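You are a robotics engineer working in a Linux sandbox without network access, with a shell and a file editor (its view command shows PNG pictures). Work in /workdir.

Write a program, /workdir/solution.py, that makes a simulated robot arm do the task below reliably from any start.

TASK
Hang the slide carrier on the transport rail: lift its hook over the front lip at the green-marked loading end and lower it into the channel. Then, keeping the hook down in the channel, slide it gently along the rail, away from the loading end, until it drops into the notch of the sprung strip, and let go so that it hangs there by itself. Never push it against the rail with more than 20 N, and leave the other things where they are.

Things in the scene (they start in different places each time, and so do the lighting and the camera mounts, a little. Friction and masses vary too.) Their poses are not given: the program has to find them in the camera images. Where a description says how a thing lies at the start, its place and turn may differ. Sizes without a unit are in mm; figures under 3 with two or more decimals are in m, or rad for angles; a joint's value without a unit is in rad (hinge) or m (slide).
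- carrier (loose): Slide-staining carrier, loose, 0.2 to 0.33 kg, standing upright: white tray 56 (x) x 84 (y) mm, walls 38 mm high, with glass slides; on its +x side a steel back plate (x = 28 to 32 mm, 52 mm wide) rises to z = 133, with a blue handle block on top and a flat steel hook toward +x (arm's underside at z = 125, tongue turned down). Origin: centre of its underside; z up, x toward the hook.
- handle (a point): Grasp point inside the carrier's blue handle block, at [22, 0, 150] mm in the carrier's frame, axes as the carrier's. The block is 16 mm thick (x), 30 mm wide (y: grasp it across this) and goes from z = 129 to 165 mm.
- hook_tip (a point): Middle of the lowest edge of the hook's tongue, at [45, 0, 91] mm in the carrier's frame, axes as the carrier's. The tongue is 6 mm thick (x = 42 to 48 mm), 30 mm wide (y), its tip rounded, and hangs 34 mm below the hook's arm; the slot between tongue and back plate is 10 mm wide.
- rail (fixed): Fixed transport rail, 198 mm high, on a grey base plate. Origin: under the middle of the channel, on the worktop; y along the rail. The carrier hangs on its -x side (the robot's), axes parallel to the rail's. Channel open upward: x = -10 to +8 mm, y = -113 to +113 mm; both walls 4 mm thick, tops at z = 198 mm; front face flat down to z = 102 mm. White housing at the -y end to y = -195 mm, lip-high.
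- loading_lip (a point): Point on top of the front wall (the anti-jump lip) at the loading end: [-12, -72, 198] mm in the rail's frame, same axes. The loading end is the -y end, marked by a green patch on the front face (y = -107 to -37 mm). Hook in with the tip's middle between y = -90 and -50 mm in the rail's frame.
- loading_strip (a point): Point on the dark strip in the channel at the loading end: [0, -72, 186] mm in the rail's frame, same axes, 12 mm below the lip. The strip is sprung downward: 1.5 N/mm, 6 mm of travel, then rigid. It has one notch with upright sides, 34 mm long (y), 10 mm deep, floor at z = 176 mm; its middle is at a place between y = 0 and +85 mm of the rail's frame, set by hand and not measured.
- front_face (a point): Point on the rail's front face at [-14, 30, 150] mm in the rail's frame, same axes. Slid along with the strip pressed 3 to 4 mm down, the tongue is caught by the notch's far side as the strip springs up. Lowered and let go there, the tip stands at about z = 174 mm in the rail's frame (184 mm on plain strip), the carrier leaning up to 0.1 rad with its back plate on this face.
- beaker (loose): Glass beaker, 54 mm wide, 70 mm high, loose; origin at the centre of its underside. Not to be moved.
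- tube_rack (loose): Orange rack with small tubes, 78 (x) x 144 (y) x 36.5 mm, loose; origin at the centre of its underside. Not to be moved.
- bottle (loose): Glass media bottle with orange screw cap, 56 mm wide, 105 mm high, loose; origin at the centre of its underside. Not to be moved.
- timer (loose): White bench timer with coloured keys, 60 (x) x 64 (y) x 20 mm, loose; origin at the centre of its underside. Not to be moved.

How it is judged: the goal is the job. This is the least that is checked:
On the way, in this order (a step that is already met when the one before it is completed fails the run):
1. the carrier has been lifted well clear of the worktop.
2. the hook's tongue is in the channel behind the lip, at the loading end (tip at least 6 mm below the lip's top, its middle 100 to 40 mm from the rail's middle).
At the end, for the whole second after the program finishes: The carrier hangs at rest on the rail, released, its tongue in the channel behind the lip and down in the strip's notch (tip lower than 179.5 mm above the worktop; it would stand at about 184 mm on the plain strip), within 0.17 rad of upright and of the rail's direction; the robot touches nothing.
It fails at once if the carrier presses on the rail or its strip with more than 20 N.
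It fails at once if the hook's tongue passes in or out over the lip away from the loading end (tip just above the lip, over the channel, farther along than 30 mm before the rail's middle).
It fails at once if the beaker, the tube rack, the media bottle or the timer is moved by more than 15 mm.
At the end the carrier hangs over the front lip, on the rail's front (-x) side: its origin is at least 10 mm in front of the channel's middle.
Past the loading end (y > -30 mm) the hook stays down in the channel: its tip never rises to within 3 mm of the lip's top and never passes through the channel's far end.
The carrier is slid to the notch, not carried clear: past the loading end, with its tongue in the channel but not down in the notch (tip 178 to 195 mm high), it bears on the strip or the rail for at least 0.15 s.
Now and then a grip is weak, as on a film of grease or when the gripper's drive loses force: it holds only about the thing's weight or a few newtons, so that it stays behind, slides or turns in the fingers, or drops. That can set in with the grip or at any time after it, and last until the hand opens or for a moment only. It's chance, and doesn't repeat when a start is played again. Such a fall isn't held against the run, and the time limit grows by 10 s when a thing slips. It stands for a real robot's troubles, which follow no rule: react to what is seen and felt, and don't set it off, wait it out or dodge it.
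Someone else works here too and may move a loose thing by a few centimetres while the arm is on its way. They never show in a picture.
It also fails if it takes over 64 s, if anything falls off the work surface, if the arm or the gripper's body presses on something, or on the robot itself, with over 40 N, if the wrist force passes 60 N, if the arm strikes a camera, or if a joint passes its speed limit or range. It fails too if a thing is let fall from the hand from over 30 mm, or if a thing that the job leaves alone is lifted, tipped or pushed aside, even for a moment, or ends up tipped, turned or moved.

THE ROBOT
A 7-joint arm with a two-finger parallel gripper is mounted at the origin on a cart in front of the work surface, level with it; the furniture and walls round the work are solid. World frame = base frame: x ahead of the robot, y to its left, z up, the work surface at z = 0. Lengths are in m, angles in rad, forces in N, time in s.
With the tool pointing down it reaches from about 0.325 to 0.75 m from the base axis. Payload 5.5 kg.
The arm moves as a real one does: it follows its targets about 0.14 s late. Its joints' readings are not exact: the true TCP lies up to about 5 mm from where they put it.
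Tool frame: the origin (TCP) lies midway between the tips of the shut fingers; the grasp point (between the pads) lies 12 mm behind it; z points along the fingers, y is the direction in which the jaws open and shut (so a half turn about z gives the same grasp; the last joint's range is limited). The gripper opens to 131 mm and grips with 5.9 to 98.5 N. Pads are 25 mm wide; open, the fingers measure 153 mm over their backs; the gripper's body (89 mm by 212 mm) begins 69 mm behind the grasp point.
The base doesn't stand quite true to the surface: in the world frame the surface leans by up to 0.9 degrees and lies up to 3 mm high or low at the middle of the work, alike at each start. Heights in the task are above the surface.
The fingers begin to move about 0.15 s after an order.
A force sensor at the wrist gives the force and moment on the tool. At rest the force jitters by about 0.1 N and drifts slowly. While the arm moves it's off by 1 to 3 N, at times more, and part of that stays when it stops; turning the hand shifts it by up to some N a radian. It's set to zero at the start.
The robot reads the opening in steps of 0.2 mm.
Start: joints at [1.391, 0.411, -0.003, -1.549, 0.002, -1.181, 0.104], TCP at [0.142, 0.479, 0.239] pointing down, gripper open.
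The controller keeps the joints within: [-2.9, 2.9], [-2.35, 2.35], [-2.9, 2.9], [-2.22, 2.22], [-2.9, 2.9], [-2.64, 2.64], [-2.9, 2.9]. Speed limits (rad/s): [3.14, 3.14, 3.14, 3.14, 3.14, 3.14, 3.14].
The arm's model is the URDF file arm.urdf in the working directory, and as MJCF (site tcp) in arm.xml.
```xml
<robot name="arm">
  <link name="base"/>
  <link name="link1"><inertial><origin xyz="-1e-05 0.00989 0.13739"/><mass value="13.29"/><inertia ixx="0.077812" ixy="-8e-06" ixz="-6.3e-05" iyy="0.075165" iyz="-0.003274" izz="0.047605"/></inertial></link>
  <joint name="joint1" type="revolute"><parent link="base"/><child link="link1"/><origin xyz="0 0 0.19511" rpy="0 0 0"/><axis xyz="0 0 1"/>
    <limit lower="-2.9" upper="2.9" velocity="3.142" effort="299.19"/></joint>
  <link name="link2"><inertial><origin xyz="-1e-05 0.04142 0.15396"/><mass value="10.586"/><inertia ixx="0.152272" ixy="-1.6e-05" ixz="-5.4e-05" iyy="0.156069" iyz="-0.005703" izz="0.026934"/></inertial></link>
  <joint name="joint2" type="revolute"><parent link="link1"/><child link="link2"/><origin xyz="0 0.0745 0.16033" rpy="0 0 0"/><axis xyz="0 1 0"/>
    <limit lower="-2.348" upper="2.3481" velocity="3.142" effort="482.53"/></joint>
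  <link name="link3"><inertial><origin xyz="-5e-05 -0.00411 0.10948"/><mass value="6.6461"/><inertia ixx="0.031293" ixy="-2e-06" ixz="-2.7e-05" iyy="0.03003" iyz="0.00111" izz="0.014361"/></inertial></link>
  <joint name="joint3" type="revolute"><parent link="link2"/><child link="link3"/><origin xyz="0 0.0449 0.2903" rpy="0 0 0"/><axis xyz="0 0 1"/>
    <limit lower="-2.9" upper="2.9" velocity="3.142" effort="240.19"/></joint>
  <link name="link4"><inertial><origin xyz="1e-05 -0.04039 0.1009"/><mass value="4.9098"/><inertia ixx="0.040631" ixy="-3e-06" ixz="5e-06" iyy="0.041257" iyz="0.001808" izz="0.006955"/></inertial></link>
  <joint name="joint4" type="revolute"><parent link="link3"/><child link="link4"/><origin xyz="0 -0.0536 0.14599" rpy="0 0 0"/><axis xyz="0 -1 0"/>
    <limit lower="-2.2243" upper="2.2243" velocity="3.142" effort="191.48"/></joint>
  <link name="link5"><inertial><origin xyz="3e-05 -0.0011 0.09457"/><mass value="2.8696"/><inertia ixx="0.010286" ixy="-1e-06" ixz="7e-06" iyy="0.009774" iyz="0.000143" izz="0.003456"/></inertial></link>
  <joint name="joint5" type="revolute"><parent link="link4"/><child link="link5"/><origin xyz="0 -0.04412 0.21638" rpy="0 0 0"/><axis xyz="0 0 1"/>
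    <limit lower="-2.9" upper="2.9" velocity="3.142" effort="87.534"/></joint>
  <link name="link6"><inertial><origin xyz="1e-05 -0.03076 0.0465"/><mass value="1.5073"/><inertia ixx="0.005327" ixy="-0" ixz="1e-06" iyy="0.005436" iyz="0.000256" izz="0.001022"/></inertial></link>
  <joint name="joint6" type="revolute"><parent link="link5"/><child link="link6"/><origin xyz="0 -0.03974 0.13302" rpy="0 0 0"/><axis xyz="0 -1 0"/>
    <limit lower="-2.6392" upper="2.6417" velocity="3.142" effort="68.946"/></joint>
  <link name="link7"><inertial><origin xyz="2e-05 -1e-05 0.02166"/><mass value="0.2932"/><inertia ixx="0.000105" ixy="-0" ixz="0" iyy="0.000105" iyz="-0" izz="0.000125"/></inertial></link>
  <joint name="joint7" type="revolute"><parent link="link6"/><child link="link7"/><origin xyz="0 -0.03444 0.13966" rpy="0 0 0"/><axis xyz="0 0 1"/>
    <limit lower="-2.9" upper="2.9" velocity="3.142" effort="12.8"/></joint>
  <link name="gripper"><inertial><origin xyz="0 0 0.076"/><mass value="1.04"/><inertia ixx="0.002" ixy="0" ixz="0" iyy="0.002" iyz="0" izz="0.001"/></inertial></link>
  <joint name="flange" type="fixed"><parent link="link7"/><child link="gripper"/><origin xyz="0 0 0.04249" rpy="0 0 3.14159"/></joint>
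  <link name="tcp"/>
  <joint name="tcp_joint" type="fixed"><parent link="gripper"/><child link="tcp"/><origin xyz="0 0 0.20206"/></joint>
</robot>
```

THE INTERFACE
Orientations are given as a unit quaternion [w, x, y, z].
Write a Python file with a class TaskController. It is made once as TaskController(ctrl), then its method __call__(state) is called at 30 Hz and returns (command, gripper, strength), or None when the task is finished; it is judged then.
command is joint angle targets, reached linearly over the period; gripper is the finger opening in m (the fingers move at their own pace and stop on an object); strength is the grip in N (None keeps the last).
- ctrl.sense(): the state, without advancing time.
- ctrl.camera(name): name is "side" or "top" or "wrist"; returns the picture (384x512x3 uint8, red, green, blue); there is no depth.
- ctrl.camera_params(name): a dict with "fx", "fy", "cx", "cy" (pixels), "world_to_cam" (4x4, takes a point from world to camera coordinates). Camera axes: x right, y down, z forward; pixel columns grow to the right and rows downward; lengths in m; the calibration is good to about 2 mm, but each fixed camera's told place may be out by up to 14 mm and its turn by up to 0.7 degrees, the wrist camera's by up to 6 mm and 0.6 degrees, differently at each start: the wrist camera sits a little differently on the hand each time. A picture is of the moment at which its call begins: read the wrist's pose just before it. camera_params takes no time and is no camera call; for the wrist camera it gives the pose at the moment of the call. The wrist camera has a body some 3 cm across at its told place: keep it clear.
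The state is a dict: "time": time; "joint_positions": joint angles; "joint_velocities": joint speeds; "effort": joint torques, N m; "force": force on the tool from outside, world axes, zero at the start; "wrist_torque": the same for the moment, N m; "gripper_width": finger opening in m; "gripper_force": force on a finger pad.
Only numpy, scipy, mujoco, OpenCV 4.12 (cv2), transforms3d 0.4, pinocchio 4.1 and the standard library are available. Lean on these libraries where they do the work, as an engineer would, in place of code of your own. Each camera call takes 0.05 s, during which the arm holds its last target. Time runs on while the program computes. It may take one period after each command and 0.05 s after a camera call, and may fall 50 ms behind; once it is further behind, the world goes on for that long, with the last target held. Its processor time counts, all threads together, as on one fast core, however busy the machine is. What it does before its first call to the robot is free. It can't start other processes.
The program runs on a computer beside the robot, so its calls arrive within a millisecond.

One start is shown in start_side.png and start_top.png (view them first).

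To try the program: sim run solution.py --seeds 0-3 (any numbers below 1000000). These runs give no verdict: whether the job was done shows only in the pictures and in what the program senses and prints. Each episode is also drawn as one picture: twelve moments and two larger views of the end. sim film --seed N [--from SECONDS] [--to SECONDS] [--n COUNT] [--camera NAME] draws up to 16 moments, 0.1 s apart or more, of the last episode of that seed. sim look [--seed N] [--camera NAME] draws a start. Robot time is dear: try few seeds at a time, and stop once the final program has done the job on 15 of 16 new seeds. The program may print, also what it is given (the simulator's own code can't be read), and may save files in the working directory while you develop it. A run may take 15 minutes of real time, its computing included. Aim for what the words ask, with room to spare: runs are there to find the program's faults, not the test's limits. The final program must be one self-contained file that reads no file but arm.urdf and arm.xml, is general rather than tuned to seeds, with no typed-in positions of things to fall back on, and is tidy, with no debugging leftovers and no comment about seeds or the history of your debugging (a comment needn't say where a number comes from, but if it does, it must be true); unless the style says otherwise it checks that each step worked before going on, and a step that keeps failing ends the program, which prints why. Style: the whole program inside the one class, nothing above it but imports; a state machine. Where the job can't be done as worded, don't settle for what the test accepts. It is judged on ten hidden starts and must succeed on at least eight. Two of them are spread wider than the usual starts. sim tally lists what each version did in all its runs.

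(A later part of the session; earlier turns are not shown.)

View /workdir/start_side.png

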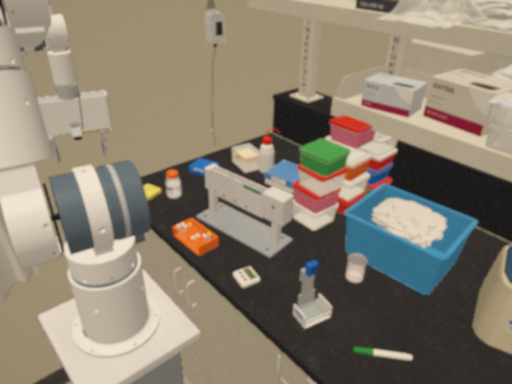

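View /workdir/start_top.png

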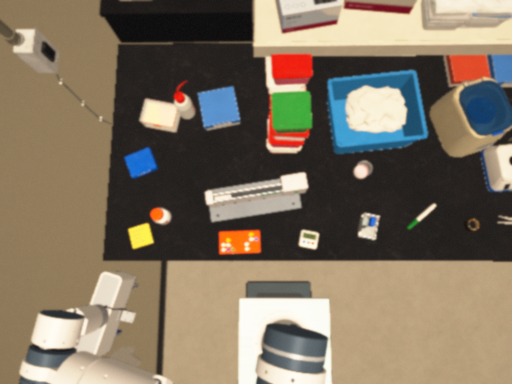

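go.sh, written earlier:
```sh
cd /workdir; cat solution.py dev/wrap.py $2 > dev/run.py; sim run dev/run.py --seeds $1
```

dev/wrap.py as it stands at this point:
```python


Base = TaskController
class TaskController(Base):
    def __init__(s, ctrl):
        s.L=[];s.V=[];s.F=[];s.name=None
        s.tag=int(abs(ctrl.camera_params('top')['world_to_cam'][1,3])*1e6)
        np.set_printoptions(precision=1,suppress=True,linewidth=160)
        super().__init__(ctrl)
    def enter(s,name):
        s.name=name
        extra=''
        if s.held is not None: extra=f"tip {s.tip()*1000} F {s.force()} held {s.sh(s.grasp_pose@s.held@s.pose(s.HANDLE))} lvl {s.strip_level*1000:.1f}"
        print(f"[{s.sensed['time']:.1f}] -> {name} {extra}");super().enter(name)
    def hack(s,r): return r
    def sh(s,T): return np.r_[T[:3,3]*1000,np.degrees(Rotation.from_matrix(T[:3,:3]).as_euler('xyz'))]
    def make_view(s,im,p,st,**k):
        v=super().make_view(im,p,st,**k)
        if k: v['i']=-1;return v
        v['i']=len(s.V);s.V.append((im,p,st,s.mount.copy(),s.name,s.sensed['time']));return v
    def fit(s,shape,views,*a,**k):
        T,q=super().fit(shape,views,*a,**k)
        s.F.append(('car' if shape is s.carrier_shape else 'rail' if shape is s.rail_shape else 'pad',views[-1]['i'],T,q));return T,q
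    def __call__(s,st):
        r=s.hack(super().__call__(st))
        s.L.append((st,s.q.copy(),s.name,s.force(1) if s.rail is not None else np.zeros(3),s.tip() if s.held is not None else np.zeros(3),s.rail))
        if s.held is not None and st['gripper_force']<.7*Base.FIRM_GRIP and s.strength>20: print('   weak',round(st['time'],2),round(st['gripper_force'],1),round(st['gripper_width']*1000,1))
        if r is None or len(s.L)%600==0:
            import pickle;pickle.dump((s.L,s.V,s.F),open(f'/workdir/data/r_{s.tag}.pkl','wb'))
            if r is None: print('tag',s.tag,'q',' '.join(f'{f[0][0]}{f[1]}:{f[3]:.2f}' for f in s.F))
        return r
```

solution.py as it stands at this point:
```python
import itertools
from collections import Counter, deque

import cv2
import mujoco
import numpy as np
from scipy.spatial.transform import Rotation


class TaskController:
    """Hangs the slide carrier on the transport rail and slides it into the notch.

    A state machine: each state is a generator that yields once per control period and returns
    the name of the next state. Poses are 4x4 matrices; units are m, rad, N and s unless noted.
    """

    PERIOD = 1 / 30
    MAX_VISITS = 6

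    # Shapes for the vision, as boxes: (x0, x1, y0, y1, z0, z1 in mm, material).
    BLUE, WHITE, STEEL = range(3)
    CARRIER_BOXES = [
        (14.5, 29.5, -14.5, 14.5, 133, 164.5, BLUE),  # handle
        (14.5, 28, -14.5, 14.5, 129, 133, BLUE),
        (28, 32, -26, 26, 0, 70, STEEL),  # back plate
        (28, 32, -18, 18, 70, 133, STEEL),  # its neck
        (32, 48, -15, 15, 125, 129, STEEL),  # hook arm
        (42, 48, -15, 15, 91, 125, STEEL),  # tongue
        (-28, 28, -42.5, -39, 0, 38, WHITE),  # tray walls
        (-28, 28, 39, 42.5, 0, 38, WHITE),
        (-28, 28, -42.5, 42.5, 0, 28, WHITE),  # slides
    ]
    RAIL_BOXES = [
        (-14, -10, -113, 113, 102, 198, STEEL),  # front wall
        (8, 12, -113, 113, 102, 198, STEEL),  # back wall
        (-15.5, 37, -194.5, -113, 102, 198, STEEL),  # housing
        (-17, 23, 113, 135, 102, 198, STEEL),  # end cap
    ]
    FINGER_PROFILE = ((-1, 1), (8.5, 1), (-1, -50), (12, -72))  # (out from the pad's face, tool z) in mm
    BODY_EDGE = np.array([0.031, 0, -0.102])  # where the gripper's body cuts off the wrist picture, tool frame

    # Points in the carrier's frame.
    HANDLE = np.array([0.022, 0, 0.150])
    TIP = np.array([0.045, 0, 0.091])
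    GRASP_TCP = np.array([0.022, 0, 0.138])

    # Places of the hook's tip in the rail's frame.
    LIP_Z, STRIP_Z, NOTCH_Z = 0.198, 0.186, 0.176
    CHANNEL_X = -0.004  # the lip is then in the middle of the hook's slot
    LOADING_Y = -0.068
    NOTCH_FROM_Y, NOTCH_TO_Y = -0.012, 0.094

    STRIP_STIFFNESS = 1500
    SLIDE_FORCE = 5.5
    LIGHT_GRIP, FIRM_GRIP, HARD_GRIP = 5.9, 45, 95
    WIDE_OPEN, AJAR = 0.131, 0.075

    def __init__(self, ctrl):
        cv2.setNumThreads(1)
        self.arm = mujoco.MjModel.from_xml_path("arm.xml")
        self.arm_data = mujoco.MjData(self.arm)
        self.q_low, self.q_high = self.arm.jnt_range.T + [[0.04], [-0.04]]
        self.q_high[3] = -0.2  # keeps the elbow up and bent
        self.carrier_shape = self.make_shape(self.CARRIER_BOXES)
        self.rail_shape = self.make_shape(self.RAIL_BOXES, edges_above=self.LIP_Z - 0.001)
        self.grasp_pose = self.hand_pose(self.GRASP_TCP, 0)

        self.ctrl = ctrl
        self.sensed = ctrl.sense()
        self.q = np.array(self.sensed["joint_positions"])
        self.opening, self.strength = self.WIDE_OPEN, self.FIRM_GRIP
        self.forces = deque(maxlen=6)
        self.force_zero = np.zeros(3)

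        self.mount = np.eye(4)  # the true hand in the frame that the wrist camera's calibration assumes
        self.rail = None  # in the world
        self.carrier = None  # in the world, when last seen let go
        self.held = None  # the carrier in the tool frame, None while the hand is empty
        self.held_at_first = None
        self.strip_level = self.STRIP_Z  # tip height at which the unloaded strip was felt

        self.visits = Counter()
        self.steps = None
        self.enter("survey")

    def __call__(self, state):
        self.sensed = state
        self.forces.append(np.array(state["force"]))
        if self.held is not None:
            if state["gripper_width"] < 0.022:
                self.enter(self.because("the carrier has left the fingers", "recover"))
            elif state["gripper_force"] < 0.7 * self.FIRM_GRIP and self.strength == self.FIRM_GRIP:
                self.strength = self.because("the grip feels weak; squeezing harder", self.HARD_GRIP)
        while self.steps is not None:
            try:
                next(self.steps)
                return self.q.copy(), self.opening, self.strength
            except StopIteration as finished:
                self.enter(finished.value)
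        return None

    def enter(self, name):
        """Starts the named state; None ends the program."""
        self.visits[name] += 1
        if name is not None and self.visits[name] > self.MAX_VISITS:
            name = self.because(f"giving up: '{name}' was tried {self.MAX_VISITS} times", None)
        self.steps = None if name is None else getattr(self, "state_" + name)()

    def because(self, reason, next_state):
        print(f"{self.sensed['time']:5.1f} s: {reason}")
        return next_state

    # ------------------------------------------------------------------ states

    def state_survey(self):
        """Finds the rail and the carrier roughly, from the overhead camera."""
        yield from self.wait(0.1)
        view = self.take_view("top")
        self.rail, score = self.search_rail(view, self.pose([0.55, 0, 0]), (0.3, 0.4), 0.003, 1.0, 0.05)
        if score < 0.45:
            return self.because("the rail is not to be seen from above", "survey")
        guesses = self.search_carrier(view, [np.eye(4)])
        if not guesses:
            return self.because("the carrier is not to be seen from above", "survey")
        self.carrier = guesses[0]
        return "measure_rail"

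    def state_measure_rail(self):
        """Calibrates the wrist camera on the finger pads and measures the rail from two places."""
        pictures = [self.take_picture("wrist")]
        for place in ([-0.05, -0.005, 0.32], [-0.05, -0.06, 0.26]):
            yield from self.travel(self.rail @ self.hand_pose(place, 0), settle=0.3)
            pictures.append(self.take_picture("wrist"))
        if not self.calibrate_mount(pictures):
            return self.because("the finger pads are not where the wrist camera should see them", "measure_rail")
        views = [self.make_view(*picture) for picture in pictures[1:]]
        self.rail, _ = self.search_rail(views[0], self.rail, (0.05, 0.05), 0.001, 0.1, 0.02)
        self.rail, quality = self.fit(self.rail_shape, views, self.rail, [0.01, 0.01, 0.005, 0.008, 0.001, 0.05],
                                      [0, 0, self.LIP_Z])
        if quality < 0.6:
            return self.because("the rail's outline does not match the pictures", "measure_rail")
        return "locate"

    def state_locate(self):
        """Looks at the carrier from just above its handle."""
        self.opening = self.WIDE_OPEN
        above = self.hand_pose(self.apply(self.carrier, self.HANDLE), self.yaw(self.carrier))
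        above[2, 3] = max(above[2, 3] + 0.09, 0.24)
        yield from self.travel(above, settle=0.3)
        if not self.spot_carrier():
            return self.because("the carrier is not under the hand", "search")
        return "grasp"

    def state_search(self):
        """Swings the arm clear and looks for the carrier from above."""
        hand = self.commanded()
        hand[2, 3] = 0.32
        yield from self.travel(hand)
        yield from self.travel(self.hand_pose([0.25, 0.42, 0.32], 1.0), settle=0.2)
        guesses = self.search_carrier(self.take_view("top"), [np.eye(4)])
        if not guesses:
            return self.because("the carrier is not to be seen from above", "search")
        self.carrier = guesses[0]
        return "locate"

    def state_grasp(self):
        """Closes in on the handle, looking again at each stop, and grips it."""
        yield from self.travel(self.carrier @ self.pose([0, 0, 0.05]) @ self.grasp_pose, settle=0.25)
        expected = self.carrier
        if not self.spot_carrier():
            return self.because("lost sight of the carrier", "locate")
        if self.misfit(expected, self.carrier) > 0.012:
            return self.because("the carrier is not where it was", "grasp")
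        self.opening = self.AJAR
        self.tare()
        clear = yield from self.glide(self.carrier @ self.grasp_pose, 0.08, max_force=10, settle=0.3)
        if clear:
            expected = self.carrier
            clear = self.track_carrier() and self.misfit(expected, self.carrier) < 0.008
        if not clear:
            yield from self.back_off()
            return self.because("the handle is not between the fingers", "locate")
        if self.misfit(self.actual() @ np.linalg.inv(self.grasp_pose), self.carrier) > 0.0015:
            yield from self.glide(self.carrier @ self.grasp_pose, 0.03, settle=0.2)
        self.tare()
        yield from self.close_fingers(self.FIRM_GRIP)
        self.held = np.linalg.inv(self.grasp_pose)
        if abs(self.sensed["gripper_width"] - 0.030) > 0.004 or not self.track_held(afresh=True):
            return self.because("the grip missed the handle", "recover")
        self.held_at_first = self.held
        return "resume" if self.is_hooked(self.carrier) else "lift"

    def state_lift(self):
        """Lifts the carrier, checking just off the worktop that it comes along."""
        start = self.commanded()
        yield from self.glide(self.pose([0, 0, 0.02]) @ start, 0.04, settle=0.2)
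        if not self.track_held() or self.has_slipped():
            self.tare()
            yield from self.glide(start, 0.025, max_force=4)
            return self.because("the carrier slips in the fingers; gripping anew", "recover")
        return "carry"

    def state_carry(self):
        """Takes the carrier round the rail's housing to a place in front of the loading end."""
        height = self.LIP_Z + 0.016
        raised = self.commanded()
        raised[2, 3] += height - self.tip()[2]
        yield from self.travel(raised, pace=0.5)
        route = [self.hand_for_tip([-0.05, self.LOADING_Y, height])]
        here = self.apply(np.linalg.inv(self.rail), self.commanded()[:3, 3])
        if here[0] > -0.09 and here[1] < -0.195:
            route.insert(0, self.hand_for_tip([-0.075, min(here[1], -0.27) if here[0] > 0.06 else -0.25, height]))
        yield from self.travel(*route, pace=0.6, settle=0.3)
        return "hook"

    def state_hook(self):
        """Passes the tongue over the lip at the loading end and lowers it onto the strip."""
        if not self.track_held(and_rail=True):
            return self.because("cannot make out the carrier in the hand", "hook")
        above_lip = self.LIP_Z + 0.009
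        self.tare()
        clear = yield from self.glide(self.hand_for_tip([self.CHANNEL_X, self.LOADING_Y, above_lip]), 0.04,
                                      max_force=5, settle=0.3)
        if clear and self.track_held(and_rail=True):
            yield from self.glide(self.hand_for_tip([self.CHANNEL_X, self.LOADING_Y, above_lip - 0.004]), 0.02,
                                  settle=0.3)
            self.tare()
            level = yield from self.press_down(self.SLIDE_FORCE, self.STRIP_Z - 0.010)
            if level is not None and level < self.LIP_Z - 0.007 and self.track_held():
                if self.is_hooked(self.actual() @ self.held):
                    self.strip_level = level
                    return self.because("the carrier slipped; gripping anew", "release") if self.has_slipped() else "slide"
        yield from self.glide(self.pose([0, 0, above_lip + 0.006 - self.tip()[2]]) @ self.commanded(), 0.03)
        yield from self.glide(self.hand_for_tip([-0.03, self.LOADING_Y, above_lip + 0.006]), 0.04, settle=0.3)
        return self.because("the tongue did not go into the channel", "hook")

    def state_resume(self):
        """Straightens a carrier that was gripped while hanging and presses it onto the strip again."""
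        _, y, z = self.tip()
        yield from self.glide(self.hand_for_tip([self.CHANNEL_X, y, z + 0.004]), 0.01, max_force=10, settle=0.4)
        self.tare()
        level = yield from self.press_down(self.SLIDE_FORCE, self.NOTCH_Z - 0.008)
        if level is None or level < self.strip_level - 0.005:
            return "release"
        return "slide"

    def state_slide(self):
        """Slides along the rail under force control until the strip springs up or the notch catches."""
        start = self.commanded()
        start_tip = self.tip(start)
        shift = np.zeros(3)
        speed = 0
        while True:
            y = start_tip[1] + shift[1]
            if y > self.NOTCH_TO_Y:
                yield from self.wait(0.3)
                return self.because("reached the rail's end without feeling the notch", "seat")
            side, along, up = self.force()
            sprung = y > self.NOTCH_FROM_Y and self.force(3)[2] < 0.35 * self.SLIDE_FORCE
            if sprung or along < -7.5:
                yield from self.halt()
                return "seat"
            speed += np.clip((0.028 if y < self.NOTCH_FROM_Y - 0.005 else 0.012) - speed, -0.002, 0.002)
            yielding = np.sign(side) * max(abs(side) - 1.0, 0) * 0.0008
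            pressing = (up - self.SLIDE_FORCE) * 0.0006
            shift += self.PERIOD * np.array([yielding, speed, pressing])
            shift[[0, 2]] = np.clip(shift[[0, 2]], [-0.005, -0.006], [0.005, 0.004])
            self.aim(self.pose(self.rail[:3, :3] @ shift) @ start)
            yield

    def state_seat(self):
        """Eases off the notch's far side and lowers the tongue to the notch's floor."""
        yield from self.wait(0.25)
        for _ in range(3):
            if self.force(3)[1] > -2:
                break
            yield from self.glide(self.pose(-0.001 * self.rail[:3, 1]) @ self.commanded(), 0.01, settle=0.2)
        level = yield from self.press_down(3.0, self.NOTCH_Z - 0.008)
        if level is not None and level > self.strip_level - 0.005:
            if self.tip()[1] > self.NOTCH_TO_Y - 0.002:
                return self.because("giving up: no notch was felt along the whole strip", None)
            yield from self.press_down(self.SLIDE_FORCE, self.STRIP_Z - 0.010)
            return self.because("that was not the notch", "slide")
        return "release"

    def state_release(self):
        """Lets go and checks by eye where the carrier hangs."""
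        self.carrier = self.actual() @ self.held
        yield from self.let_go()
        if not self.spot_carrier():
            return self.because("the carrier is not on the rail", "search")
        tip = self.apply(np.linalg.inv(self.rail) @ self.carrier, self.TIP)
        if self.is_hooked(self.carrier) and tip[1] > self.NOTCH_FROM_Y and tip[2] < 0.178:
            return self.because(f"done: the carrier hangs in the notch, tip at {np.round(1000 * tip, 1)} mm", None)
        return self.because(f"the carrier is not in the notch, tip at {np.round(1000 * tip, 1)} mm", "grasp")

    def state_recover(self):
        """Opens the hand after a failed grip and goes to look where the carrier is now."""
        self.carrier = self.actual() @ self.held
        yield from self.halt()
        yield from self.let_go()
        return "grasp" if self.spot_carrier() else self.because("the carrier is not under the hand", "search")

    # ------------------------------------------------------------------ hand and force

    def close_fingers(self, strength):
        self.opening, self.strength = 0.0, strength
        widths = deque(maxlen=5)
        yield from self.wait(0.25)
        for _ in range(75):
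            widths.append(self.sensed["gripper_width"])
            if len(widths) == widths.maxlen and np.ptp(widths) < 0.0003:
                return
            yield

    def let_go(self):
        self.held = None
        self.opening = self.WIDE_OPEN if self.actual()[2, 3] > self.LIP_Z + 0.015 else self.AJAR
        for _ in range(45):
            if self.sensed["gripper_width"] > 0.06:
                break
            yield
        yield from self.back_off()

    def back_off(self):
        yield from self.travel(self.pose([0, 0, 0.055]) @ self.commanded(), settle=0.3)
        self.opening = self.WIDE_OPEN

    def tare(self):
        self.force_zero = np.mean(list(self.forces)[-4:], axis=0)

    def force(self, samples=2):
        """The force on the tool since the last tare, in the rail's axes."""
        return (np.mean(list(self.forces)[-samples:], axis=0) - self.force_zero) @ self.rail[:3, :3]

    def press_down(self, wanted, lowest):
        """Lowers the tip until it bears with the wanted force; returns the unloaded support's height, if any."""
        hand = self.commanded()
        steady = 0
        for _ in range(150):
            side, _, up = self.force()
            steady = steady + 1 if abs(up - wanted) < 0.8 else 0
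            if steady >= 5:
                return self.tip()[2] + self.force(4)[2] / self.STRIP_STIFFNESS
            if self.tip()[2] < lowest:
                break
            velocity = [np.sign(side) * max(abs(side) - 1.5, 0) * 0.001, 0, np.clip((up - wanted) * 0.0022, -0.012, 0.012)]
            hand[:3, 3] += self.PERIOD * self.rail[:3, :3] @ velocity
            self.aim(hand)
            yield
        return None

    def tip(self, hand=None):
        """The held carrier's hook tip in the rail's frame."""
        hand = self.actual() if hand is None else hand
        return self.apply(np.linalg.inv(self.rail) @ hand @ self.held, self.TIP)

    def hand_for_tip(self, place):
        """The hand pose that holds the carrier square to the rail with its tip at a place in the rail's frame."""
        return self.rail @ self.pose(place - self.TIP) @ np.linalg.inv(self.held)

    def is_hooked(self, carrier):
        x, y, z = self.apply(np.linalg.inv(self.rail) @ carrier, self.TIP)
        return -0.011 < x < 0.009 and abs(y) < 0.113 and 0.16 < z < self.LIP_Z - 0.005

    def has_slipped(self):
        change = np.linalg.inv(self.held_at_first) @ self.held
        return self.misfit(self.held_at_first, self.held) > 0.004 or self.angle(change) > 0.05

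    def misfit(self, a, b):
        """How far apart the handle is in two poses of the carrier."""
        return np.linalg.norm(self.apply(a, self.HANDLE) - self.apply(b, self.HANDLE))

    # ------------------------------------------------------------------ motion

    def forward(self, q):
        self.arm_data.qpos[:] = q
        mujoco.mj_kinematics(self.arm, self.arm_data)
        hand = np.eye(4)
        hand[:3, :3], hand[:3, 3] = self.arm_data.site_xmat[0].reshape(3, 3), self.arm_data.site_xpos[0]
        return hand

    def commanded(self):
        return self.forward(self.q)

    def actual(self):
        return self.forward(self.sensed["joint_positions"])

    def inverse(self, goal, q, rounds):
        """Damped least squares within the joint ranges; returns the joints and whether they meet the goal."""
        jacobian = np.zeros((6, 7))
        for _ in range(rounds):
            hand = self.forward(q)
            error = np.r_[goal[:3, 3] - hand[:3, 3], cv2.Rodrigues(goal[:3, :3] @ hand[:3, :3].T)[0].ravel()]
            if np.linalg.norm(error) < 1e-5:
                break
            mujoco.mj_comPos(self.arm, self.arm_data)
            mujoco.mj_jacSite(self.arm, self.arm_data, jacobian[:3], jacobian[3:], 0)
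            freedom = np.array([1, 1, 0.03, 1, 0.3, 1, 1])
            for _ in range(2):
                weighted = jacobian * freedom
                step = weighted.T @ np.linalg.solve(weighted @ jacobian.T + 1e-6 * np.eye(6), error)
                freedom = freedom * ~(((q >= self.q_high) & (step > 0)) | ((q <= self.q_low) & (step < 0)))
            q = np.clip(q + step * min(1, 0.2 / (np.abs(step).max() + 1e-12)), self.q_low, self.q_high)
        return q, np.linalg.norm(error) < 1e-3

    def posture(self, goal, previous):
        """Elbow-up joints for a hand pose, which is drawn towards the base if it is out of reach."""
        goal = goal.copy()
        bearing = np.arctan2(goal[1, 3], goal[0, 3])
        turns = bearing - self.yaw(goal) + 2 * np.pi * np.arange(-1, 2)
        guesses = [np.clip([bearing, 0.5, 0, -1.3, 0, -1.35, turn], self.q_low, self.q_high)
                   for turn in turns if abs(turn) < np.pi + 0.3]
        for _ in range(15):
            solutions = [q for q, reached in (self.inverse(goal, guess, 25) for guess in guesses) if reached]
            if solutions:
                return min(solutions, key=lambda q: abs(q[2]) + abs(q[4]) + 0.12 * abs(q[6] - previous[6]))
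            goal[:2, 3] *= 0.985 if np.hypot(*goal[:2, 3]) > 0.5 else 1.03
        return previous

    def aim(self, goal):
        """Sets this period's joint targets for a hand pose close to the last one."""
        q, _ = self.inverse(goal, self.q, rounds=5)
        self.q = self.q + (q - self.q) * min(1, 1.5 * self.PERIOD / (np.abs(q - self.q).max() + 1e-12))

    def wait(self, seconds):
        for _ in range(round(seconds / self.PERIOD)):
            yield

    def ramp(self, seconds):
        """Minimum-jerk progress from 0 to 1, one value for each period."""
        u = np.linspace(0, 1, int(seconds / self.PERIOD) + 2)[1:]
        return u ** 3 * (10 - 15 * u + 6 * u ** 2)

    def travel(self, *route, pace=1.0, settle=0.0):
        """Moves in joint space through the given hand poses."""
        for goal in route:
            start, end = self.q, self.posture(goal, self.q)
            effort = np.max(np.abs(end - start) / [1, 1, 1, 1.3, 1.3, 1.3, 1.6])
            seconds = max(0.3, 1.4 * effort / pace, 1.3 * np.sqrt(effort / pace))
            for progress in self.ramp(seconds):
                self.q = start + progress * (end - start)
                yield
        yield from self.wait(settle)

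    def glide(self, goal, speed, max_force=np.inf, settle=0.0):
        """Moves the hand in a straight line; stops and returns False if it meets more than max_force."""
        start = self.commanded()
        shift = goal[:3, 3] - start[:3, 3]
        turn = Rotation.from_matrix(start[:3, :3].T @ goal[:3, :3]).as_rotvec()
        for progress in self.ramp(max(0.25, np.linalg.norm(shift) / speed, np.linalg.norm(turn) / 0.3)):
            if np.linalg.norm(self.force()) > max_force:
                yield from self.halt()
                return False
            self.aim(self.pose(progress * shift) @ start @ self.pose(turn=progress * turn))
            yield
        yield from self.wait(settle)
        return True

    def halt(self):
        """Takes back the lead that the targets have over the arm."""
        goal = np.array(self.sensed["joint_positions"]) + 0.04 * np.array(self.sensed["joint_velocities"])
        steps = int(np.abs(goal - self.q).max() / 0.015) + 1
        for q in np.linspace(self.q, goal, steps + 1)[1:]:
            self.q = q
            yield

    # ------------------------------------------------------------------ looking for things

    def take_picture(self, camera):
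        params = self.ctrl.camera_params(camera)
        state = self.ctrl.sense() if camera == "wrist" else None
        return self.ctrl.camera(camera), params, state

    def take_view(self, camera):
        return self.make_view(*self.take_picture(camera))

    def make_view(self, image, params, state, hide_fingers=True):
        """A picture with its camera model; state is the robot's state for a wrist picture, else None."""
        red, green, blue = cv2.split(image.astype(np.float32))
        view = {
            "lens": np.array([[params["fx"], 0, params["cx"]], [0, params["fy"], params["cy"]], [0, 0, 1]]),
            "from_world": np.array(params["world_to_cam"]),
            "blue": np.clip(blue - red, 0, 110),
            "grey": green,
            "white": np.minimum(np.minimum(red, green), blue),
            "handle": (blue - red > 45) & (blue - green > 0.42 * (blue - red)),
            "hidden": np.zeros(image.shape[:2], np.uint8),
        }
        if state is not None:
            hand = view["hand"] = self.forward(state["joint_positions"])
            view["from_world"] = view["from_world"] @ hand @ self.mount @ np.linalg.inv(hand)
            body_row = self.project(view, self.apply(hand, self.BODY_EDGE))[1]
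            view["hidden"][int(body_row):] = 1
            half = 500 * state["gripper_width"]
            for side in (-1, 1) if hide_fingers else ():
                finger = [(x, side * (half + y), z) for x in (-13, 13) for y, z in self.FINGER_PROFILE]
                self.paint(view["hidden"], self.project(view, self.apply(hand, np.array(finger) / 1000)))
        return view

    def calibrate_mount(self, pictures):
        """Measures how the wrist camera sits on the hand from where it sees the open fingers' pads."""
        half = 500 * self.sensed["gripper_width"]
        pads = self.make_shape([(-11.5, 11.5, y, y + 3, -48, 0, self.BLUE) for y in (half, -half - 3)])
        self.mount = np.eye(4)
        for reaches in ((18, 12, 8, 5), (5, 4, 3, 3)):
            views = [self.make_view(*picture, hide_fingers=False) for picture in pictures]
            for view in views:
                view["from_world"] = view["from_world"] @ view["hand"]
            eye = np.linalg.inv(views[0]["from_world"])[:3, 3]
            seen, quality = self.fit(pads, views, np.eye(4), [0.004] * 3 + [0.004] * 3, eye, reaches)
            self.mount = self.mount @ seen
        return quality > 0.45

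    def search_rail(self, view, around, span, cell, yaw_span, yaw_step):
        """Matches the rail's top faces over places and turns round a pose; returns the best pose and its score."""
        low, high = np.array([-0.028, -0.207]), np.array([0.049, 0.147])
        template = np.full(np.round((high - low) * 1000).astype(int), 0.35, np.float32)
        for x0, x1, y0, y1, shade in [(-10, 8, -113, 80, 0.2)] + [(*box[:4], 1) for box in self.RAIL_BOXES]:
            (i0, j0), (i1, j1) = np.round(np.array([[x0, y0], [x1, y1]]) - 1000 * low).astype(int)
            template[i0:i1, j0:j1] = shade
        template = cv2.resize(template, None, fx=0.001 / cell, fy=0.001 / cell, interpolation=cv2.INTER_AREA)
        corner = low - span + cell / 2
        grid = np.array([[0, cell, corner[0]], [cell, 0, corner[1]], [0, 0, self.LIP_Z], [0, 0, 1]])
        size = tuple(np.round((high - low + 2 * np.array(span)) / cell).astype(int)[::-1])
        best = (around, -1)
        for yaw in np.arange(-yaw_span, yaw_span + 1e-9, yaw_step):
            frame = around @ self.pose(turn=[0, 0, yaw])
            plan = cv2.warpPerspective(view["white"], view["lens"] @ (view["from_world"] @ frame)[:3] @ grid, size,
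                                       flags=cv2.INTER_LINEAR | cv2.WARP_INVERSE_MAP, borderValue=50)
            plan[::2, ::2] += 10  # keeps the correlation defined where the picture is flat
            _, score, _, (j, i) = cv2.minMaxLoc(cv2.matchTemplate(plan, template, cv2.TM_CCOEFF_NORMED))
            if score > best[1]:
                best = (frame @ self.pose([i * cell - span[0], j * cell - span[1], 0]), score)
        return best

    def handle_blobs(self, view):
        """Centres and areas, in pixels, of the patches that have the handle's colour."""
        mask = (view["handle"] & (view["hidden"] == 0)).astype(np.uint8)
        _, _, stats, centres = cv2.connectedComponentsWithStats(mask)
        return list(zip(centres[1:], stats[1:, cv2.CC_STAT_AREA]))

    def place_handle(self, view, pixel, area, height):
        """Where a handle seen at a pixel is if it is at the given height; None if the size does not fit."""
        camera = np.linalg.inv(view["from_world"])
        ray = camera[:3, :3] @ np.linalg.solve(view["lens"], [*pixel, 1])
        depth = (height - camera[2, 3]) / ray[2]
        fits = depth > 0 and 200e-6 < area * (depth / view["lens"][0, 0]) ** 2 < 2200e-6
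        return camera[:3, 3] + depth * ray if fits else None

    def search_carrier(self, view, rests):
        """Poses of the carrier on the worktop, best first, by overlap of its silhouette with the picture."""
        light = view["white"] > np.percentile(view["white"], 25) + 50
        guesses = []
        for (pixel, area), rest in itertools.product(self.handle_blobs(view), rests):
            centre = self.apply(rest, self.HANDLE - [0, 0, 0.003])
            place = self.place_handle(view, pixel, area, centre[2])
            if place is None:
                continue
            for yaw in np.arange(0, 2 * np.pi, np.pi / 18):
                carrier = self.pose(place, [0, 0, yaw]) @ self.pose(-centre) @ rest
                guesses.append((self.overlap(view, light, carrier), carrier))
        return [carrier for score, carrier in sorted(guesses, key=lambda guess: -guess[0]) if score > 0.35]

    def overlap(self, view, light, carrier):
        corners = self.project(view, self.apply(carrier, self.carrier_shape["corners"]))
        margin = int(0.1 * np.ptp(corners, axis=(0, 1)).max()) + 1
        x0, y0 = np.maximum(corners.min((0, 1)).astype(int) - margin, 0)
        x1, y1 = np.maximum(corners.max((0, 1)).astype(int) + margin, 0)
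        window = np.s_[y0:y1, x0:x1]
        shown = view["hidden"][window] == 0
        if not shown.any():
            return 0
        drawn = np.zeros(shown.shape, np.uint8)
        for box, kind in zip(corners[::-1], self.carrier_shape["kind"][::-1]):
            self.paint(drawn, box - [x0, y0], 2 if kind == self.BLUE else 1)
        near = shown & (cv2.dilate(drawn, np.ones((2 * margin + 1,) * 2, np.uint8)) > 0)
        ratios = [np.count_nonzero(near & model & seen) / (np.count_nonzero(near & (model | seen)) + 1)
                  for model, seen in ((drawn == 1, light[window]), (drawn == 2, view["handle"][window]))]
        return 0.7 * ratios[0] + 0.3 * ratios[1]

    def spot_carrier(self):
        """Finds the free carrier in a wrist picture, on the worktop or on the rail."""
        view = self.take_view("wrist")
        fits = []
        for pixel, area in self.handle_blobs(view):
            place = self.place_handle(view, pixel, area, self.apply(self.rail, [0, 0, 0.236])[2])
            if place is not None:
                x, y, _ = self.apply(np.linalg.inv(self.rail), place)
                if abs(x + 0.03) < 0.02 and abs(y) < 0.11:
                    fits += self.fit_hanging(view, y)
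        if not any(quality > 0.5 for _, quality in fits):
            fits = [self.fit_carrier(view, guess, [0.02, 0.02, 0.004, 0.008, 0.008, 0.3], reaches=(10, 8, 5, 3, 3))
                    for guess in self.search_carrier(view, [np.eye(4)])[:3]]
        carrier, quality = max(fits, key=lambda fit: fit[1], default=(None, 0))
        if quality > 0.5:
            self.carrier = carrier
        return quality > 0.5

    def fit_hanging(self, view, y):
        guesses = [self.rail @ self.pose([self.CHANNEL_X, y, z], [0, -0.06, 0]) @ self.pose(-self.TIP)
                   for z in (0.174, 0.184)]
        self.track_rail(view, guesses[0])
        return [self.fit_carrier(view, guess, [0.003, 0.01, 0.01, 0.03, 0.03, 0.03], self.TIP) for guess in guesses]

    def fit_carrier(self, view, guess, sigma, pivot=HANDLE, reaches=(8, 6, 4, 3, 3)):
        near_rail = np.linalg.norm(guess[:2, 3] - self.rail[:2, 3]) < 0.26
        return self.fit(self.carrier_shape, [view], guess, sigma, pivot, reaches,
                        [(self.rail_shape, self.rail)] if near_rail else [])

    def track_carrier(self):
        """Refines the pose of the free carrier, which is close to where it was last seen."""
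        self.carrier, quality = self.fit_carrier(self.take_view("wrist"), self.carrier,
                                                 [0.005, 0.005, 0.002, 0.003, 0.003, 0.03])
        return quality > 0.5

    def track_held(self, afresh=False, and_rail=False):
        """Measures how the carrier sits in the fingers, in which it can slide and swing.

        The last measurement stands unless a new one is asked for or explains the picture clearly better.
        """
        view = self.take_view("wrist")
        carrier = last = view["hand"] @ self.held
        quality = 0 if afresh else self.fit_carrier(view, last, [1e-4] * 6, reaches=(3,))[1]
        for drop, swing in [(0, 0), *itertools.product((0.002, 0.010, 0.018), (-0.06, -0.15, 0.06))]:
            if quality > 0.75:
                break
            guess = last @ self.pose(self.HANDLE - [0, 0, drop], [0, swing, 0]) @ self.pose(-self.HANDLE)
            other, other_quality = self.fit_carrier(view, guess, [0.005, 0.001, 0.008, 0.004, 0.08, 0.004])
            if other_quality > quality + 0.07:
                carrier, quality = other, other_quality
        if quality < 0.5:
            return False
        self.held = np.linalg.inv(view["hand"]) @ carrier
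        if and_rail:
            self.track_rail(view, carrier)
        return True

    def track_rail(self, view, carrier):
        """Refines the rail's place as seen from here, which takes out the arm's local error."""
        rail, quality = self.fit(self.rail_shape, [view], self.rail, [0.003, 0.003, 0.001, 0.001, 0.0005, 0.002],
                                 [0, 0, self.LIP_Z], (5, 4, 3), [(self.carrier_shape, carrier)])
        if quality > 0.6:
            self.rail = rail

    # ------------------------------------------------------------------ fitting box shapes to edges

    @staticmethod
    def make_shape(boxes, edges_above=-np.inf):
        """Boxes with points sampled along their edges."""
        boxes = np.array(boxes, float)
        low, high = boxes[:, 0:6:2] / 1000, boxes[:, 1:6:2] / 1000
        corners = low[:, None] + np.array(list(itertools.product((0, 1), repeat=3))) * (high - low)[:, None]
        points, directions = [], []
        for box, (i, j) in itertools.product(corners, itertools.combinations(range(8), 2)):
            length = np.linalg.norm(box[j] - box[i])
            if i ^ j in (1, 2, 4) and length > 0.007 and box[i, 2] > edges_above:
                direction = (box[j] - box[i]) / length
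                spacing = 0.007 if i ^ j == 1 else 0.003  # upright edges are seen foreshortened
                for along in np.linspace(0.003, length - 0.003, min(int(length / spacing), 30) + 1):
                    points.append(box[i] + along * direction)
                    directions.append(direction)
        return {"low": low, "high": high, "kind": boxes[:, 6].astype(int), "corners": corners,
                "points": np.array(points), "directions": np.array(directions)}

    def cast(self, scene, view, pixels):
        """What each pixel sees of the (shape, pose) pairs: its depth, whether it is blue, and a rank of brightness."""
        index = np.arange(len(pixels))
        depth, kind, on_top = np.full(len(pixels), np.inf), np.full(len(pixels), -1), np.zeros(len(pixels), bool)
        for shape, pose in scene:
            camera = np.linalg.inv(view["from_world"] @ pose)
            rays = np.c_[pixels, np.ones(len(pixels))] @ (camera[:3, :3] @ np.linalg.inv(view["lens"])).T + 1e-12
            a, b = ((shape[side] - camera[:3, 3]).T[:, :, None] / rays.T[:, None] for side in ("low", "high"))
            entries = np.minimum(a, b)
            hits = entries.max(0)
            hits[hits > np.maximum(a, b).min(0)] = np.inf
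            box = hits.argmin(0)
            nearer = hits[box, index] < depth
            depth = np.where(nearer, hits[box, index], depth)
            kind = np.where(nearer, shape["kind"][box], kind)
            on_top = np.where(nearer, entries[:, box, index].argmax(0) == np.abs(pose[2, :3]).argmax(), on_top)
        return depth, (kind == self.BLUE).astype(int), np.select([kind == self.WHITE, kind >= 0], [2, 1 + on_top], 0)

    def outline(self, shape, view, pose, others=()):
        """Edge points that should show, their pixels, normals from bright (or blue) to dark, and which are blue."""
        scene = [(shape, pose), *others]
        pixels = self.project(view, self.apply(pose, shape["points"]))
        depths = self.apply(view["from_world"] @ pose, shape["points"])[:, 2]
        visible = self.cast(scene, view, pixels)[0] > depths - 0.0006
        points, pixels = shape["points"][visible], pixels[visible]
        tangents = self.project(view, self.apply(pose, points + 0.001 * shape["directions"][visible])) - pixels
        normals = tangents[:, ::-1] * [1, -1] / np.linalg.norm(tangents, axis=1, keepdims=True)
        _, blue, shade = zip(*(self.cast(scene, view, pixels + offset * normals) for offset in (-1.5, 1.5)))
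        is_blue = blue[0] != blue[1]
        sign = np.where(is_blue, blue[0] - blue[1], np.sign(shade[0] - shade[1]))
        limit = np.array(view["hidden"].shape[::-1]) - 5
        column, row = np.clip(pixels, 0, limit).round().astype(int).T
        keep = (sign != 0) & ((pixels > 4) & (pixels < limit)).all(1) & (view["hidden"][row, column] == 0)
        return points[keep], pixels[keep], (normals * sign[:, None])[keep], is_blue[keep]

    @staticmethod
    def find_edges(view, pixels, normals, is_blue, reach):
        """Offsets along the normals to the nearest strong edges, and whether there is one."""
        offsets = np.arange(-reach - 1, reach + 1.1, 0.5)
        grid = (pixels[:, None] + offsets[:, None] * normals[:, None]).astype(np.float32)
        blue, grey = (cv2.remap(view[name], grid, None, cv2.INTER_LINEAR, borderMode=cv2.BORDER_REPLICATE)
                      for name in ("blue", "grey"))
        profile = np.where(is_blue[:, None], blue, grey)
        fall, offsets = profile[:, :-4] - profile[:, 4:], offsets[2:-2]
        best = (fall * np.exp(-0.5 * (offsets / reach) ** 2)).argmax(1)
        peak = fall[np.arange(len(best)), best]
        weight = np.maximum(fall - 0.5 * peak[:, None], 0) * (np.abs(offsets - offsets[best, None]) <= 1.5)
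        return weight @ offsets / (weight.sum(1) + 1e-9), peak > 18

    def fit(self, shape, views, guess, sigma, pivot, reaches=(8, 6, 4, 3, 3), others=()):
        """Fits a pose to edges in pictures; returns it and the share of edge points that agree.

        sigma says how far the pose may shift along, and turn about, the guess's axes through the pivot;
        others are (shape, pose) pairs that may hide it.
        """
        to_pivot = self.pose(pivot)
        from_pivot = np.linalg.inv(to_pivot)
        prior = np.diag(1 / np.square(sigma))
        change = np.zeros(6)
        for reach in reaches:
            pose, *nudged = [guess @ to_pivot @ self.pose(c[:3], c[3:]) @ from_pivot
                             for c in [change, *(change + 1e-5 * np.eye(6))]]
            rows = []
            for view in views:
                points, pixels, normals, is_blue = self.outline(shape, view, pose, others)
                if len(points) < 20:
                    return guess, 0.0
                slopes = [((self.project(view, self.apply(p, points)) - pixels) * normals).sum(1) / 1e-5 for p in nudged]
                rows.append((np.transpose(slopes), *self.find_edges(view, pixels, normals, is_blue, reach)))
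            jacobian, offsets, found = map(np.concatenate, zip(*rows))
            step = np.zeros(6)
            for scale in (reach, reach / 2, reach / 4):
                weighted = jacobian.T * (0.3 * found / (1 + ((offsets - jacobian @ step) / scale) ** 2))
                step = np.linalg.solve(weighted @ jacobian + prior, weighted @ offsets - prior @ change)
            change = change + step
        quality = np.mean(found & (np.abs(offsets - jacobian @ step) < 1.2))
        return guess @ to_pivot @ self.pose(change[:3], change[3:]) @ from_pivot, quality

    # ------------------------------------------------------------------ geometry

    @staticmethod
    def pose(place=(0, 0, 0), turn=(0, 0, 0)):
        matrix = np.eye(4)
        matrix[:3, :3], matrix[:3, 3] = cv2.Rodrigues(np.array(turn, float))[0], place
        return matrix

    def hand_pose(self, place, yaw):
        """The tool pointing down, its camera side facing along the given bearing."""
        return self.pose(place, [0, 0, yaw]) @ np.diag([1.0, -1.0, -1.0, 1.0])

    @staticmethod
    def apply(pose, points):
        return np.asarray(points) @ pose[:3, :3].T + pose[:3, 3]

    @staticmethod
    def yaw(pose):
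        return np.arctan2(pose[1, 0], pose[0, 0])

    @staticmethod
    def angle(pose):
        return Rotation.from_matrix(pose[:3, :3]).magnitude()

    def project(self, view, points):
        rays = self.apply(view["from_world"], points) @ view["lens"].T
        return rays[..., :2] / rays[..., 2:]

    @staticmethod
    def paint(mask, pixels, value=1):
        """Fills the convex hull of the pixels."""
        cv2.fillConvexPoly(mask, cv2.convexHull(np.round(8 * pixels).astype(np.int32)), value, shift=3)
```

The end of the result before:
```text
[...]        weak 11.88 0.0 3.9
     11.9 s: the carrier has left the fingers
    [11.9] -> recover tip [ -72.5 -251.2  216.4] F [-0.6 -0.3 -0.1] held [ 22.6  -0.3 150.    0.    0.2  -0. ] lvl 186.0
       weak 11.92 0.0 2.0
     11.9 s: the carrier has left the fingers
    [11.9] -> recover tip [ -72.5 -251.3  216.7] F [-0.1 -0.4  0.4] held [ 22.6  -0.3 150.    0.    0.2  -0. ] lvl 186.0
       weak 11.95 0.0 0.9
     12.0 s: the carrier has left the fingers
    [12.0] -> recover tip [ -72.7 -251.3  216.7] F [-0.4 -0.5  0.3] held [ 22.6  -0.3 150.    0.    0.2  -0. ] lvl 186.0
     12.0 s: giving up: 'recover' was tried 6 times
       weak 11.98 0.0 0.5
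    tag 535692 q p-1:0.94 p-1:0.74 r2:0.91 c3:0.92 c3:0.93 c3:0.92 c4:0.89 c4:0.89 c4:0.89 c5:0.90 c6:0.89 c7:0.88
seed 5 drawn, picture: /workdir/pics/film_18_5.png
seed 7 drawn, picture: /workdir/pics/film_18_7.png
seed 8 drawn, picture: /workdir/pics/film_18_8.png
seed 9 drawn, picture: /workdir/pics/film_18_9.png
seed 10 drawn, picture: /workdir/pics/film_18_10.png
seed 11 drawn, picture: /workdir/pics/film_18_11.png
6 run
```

```bash
cd /workdir; python3 -c "
import cv2,numpy as np
o=[]
for k in (5,7,8,9,10,11):
  im=cv2.imread(f'pics/film_18_{k}.png');o.append(np.hstack([im[675:1050,:600],cv2.resize(im[520:645,1000:1200],(600,375),interpolation=cv2.INTER_CUBIC)]))
cv2.imwrite('m.png',np.vstack([np.hstack(o[i:i+2]) for i in (0,2,4)]))"
```

View /workdir/m.png

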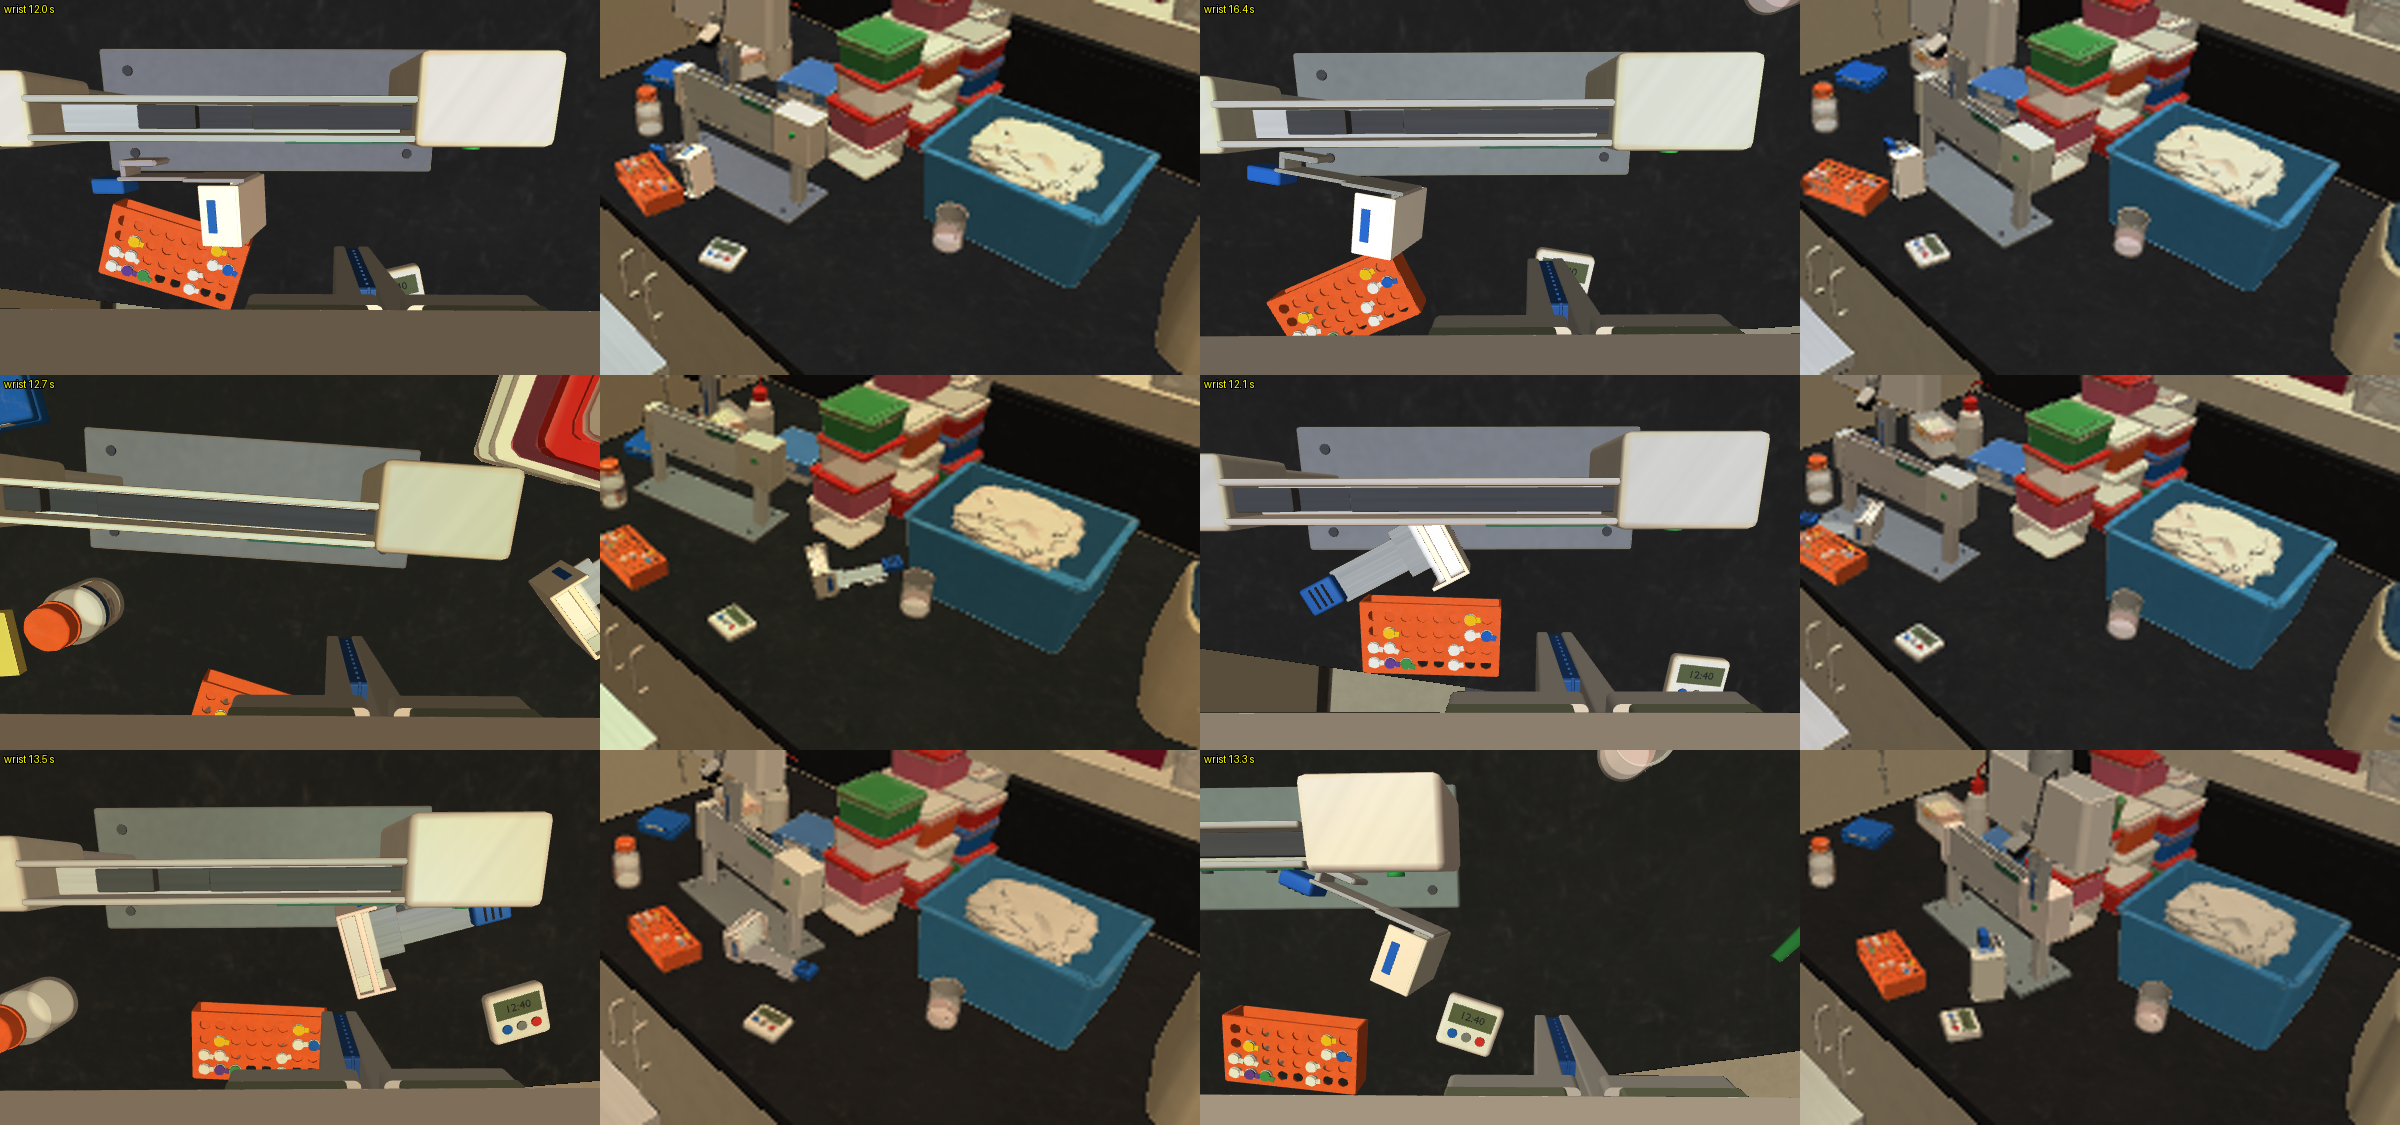

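```bash
cd /workdir; python3 - <<'E'
s=open('solution.py').read()
def rep(a,b):
    global s
    assert s.count(a)==1,(a,s.count(a));s=s.replace(a,b)
def between(a,b,new):
    global s
    i=s.index(a);j=s.index(b,i);s=s[:i]+new+s[j:]
rep('''        self.carrier = self.actual() @ self.held
        yield from self.halt()
''','''        self.carrier, self.held = self.actual() @ self.held, None
        yield from self.halt()
''')
rep('''        return self.misfit(self.held_at_first, self.held) > 0.004 or self.angle(change) > 0.05''',
'''        felt = self.strength == self.HARD_GRIP
        return felt or self.misfit(self.held_at_first, self.held) > 0.004 or self.angle(change) > 0.05''')
rep('''            side, along, up = self.force()
''','''            if self.has_slipped():
                yield from self.halt()
                return self.because("the carrier slipped; gripping anew", "release")
            side, along, up = self.force()
''')
rep('''            if self.tip()[1] > self.NOTCH_TO_Y - 0.002:
                return self.because("giving up: no notch was felt along the whole strip", None)
''','''            if self.tip()[1] > self.NOTCH_TO_Y - 0.002:
                return self.because("giving up: no notch was felt along the whole strip", None)
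            if not self.track_held() or self.has_slipped():
                return "release"
''')
open('solution.py','w').write(s)
w=open('dev/wrap.py').read()
w=w.replace("st['gripper_force']<.7*Base.FIRM_GRIP and s.strength>20:","st['gripper_force']<.7*s.strength and s.strength>20:")
w=w.replace("""        print(f"[{s.sensed""","""        if VERB or s.visits[name] or s.strength!=s.FIRM_GRIP or name in(None,'release'): print(f"[{s.sensed""")
w=w.replace("Base = T","VERB=False\nBase = T").replace("""print('tag',s.tag,'q',' '.join(f'{f[0][0]}{f[1]}:{f[3]:.2f}' for f in s.F))""","""print('tag',s.tag,'q',' '.join(f'{k[0][0]}{k[1]}:{max(f[3] for f in s.F if f[:2]==k):.2f}' for k in dict.fromkeys(f[:2] for f in s.F)))""")
open('dev/wrap.py','w').write(w)
E
bash dev/go.sh 7-18 | grep -v drawn
```

```text
seed 7: ran (1.3 s)
  peaks (forces smoothed over 0.04 s; joint_speed as a share of its limit): {'wrist_N': 0.13, 'joint_speed': 0.0}
  printed:
    tag 519006 q 
seed 8: ran (1.3 s)
  peaks (forces smoothed over 0.04 s; joint_speed as a share of its limit): {'wrist_N': 0.13, 'joint_speed': 0.0}
  printed:
    tag 537172 q 
seed 9: ran (1.3 s)
  peaks (forces smoothed over 0.04 s; joint_speed as a share of its limit): {'wrist_N': 0.13, 'joint_speed': 0.0}
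  printed:
    tag 542897 q 
seed 10: ran (1.3 s)
  peaks (forces smoothed over 0.04 s; joint_speed as a share of its limit): {'wrist_N': 0.13, 'joint_speed': 0.0}
  printed:
    tag 524443 q 
seed 11: ran (1.3 s)
  peaks (forces smoothed over 0.04 s; joint_speed as a share of its limit): {'wrist_N': 0.13, 'joint_speed': 0.0}
  printed:
    tag 535692 q 
seed 12: ran (1.3 s)
  peaks (forces smoothed over 0.04 s; joint_speed as a share of its limit): {'wrist_N': 0.13, 'joint_speed': 0.0}
  printed:
    tag 534031 q 
seed 13: ran (1.3 s)
  peaks (forces smoothed over 0.04 s; joint_speed as a share of its limit): {'wrist_N': 0.13, 'joint_speed': 0.0}
  printed:
    tag 529909 q 
seed 14: ran (1.3 s)
  peaks (forces smoothed over 0.04 s; joint_speed as a share of its limit): {'wrist_N': 0.13, 'joint_speed': 0.0}
  printed:
    tag 543678 q 
seed 15: ran (1.3 s)
  peaks (forces smoothed over 0.04 s; joint_speed as a share of its limit): {'wrist_N': 0.13, 'joint_speed': 0.0}
  printed:
    tag 532545 q 
seed 16: ran (1.3 s)
  peaks (forces smoothed over 0.04 s; joint_speed as a share of its limit): {'wrist_N': 0.13, 'joint_speed': 0.0}
  printed:
    tag 514295 q 
seed 17: ran (1.3 s)
  peaks (forces smoothed over 0.04 s; joint_speed as a share of its limit): {'wrist_N': 0.13, 'joint_speed': 0.0}
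  printed:
    tag 502400 q 
seed 18: ran (1.3 s)
  peaks (forces smoothed over 0.04 s; joint_speed as a share of its limit): {'wrist_N': 0.13, 'joint_speed': 0.0}
  printed:
    tag 532823 q 
12 run
```

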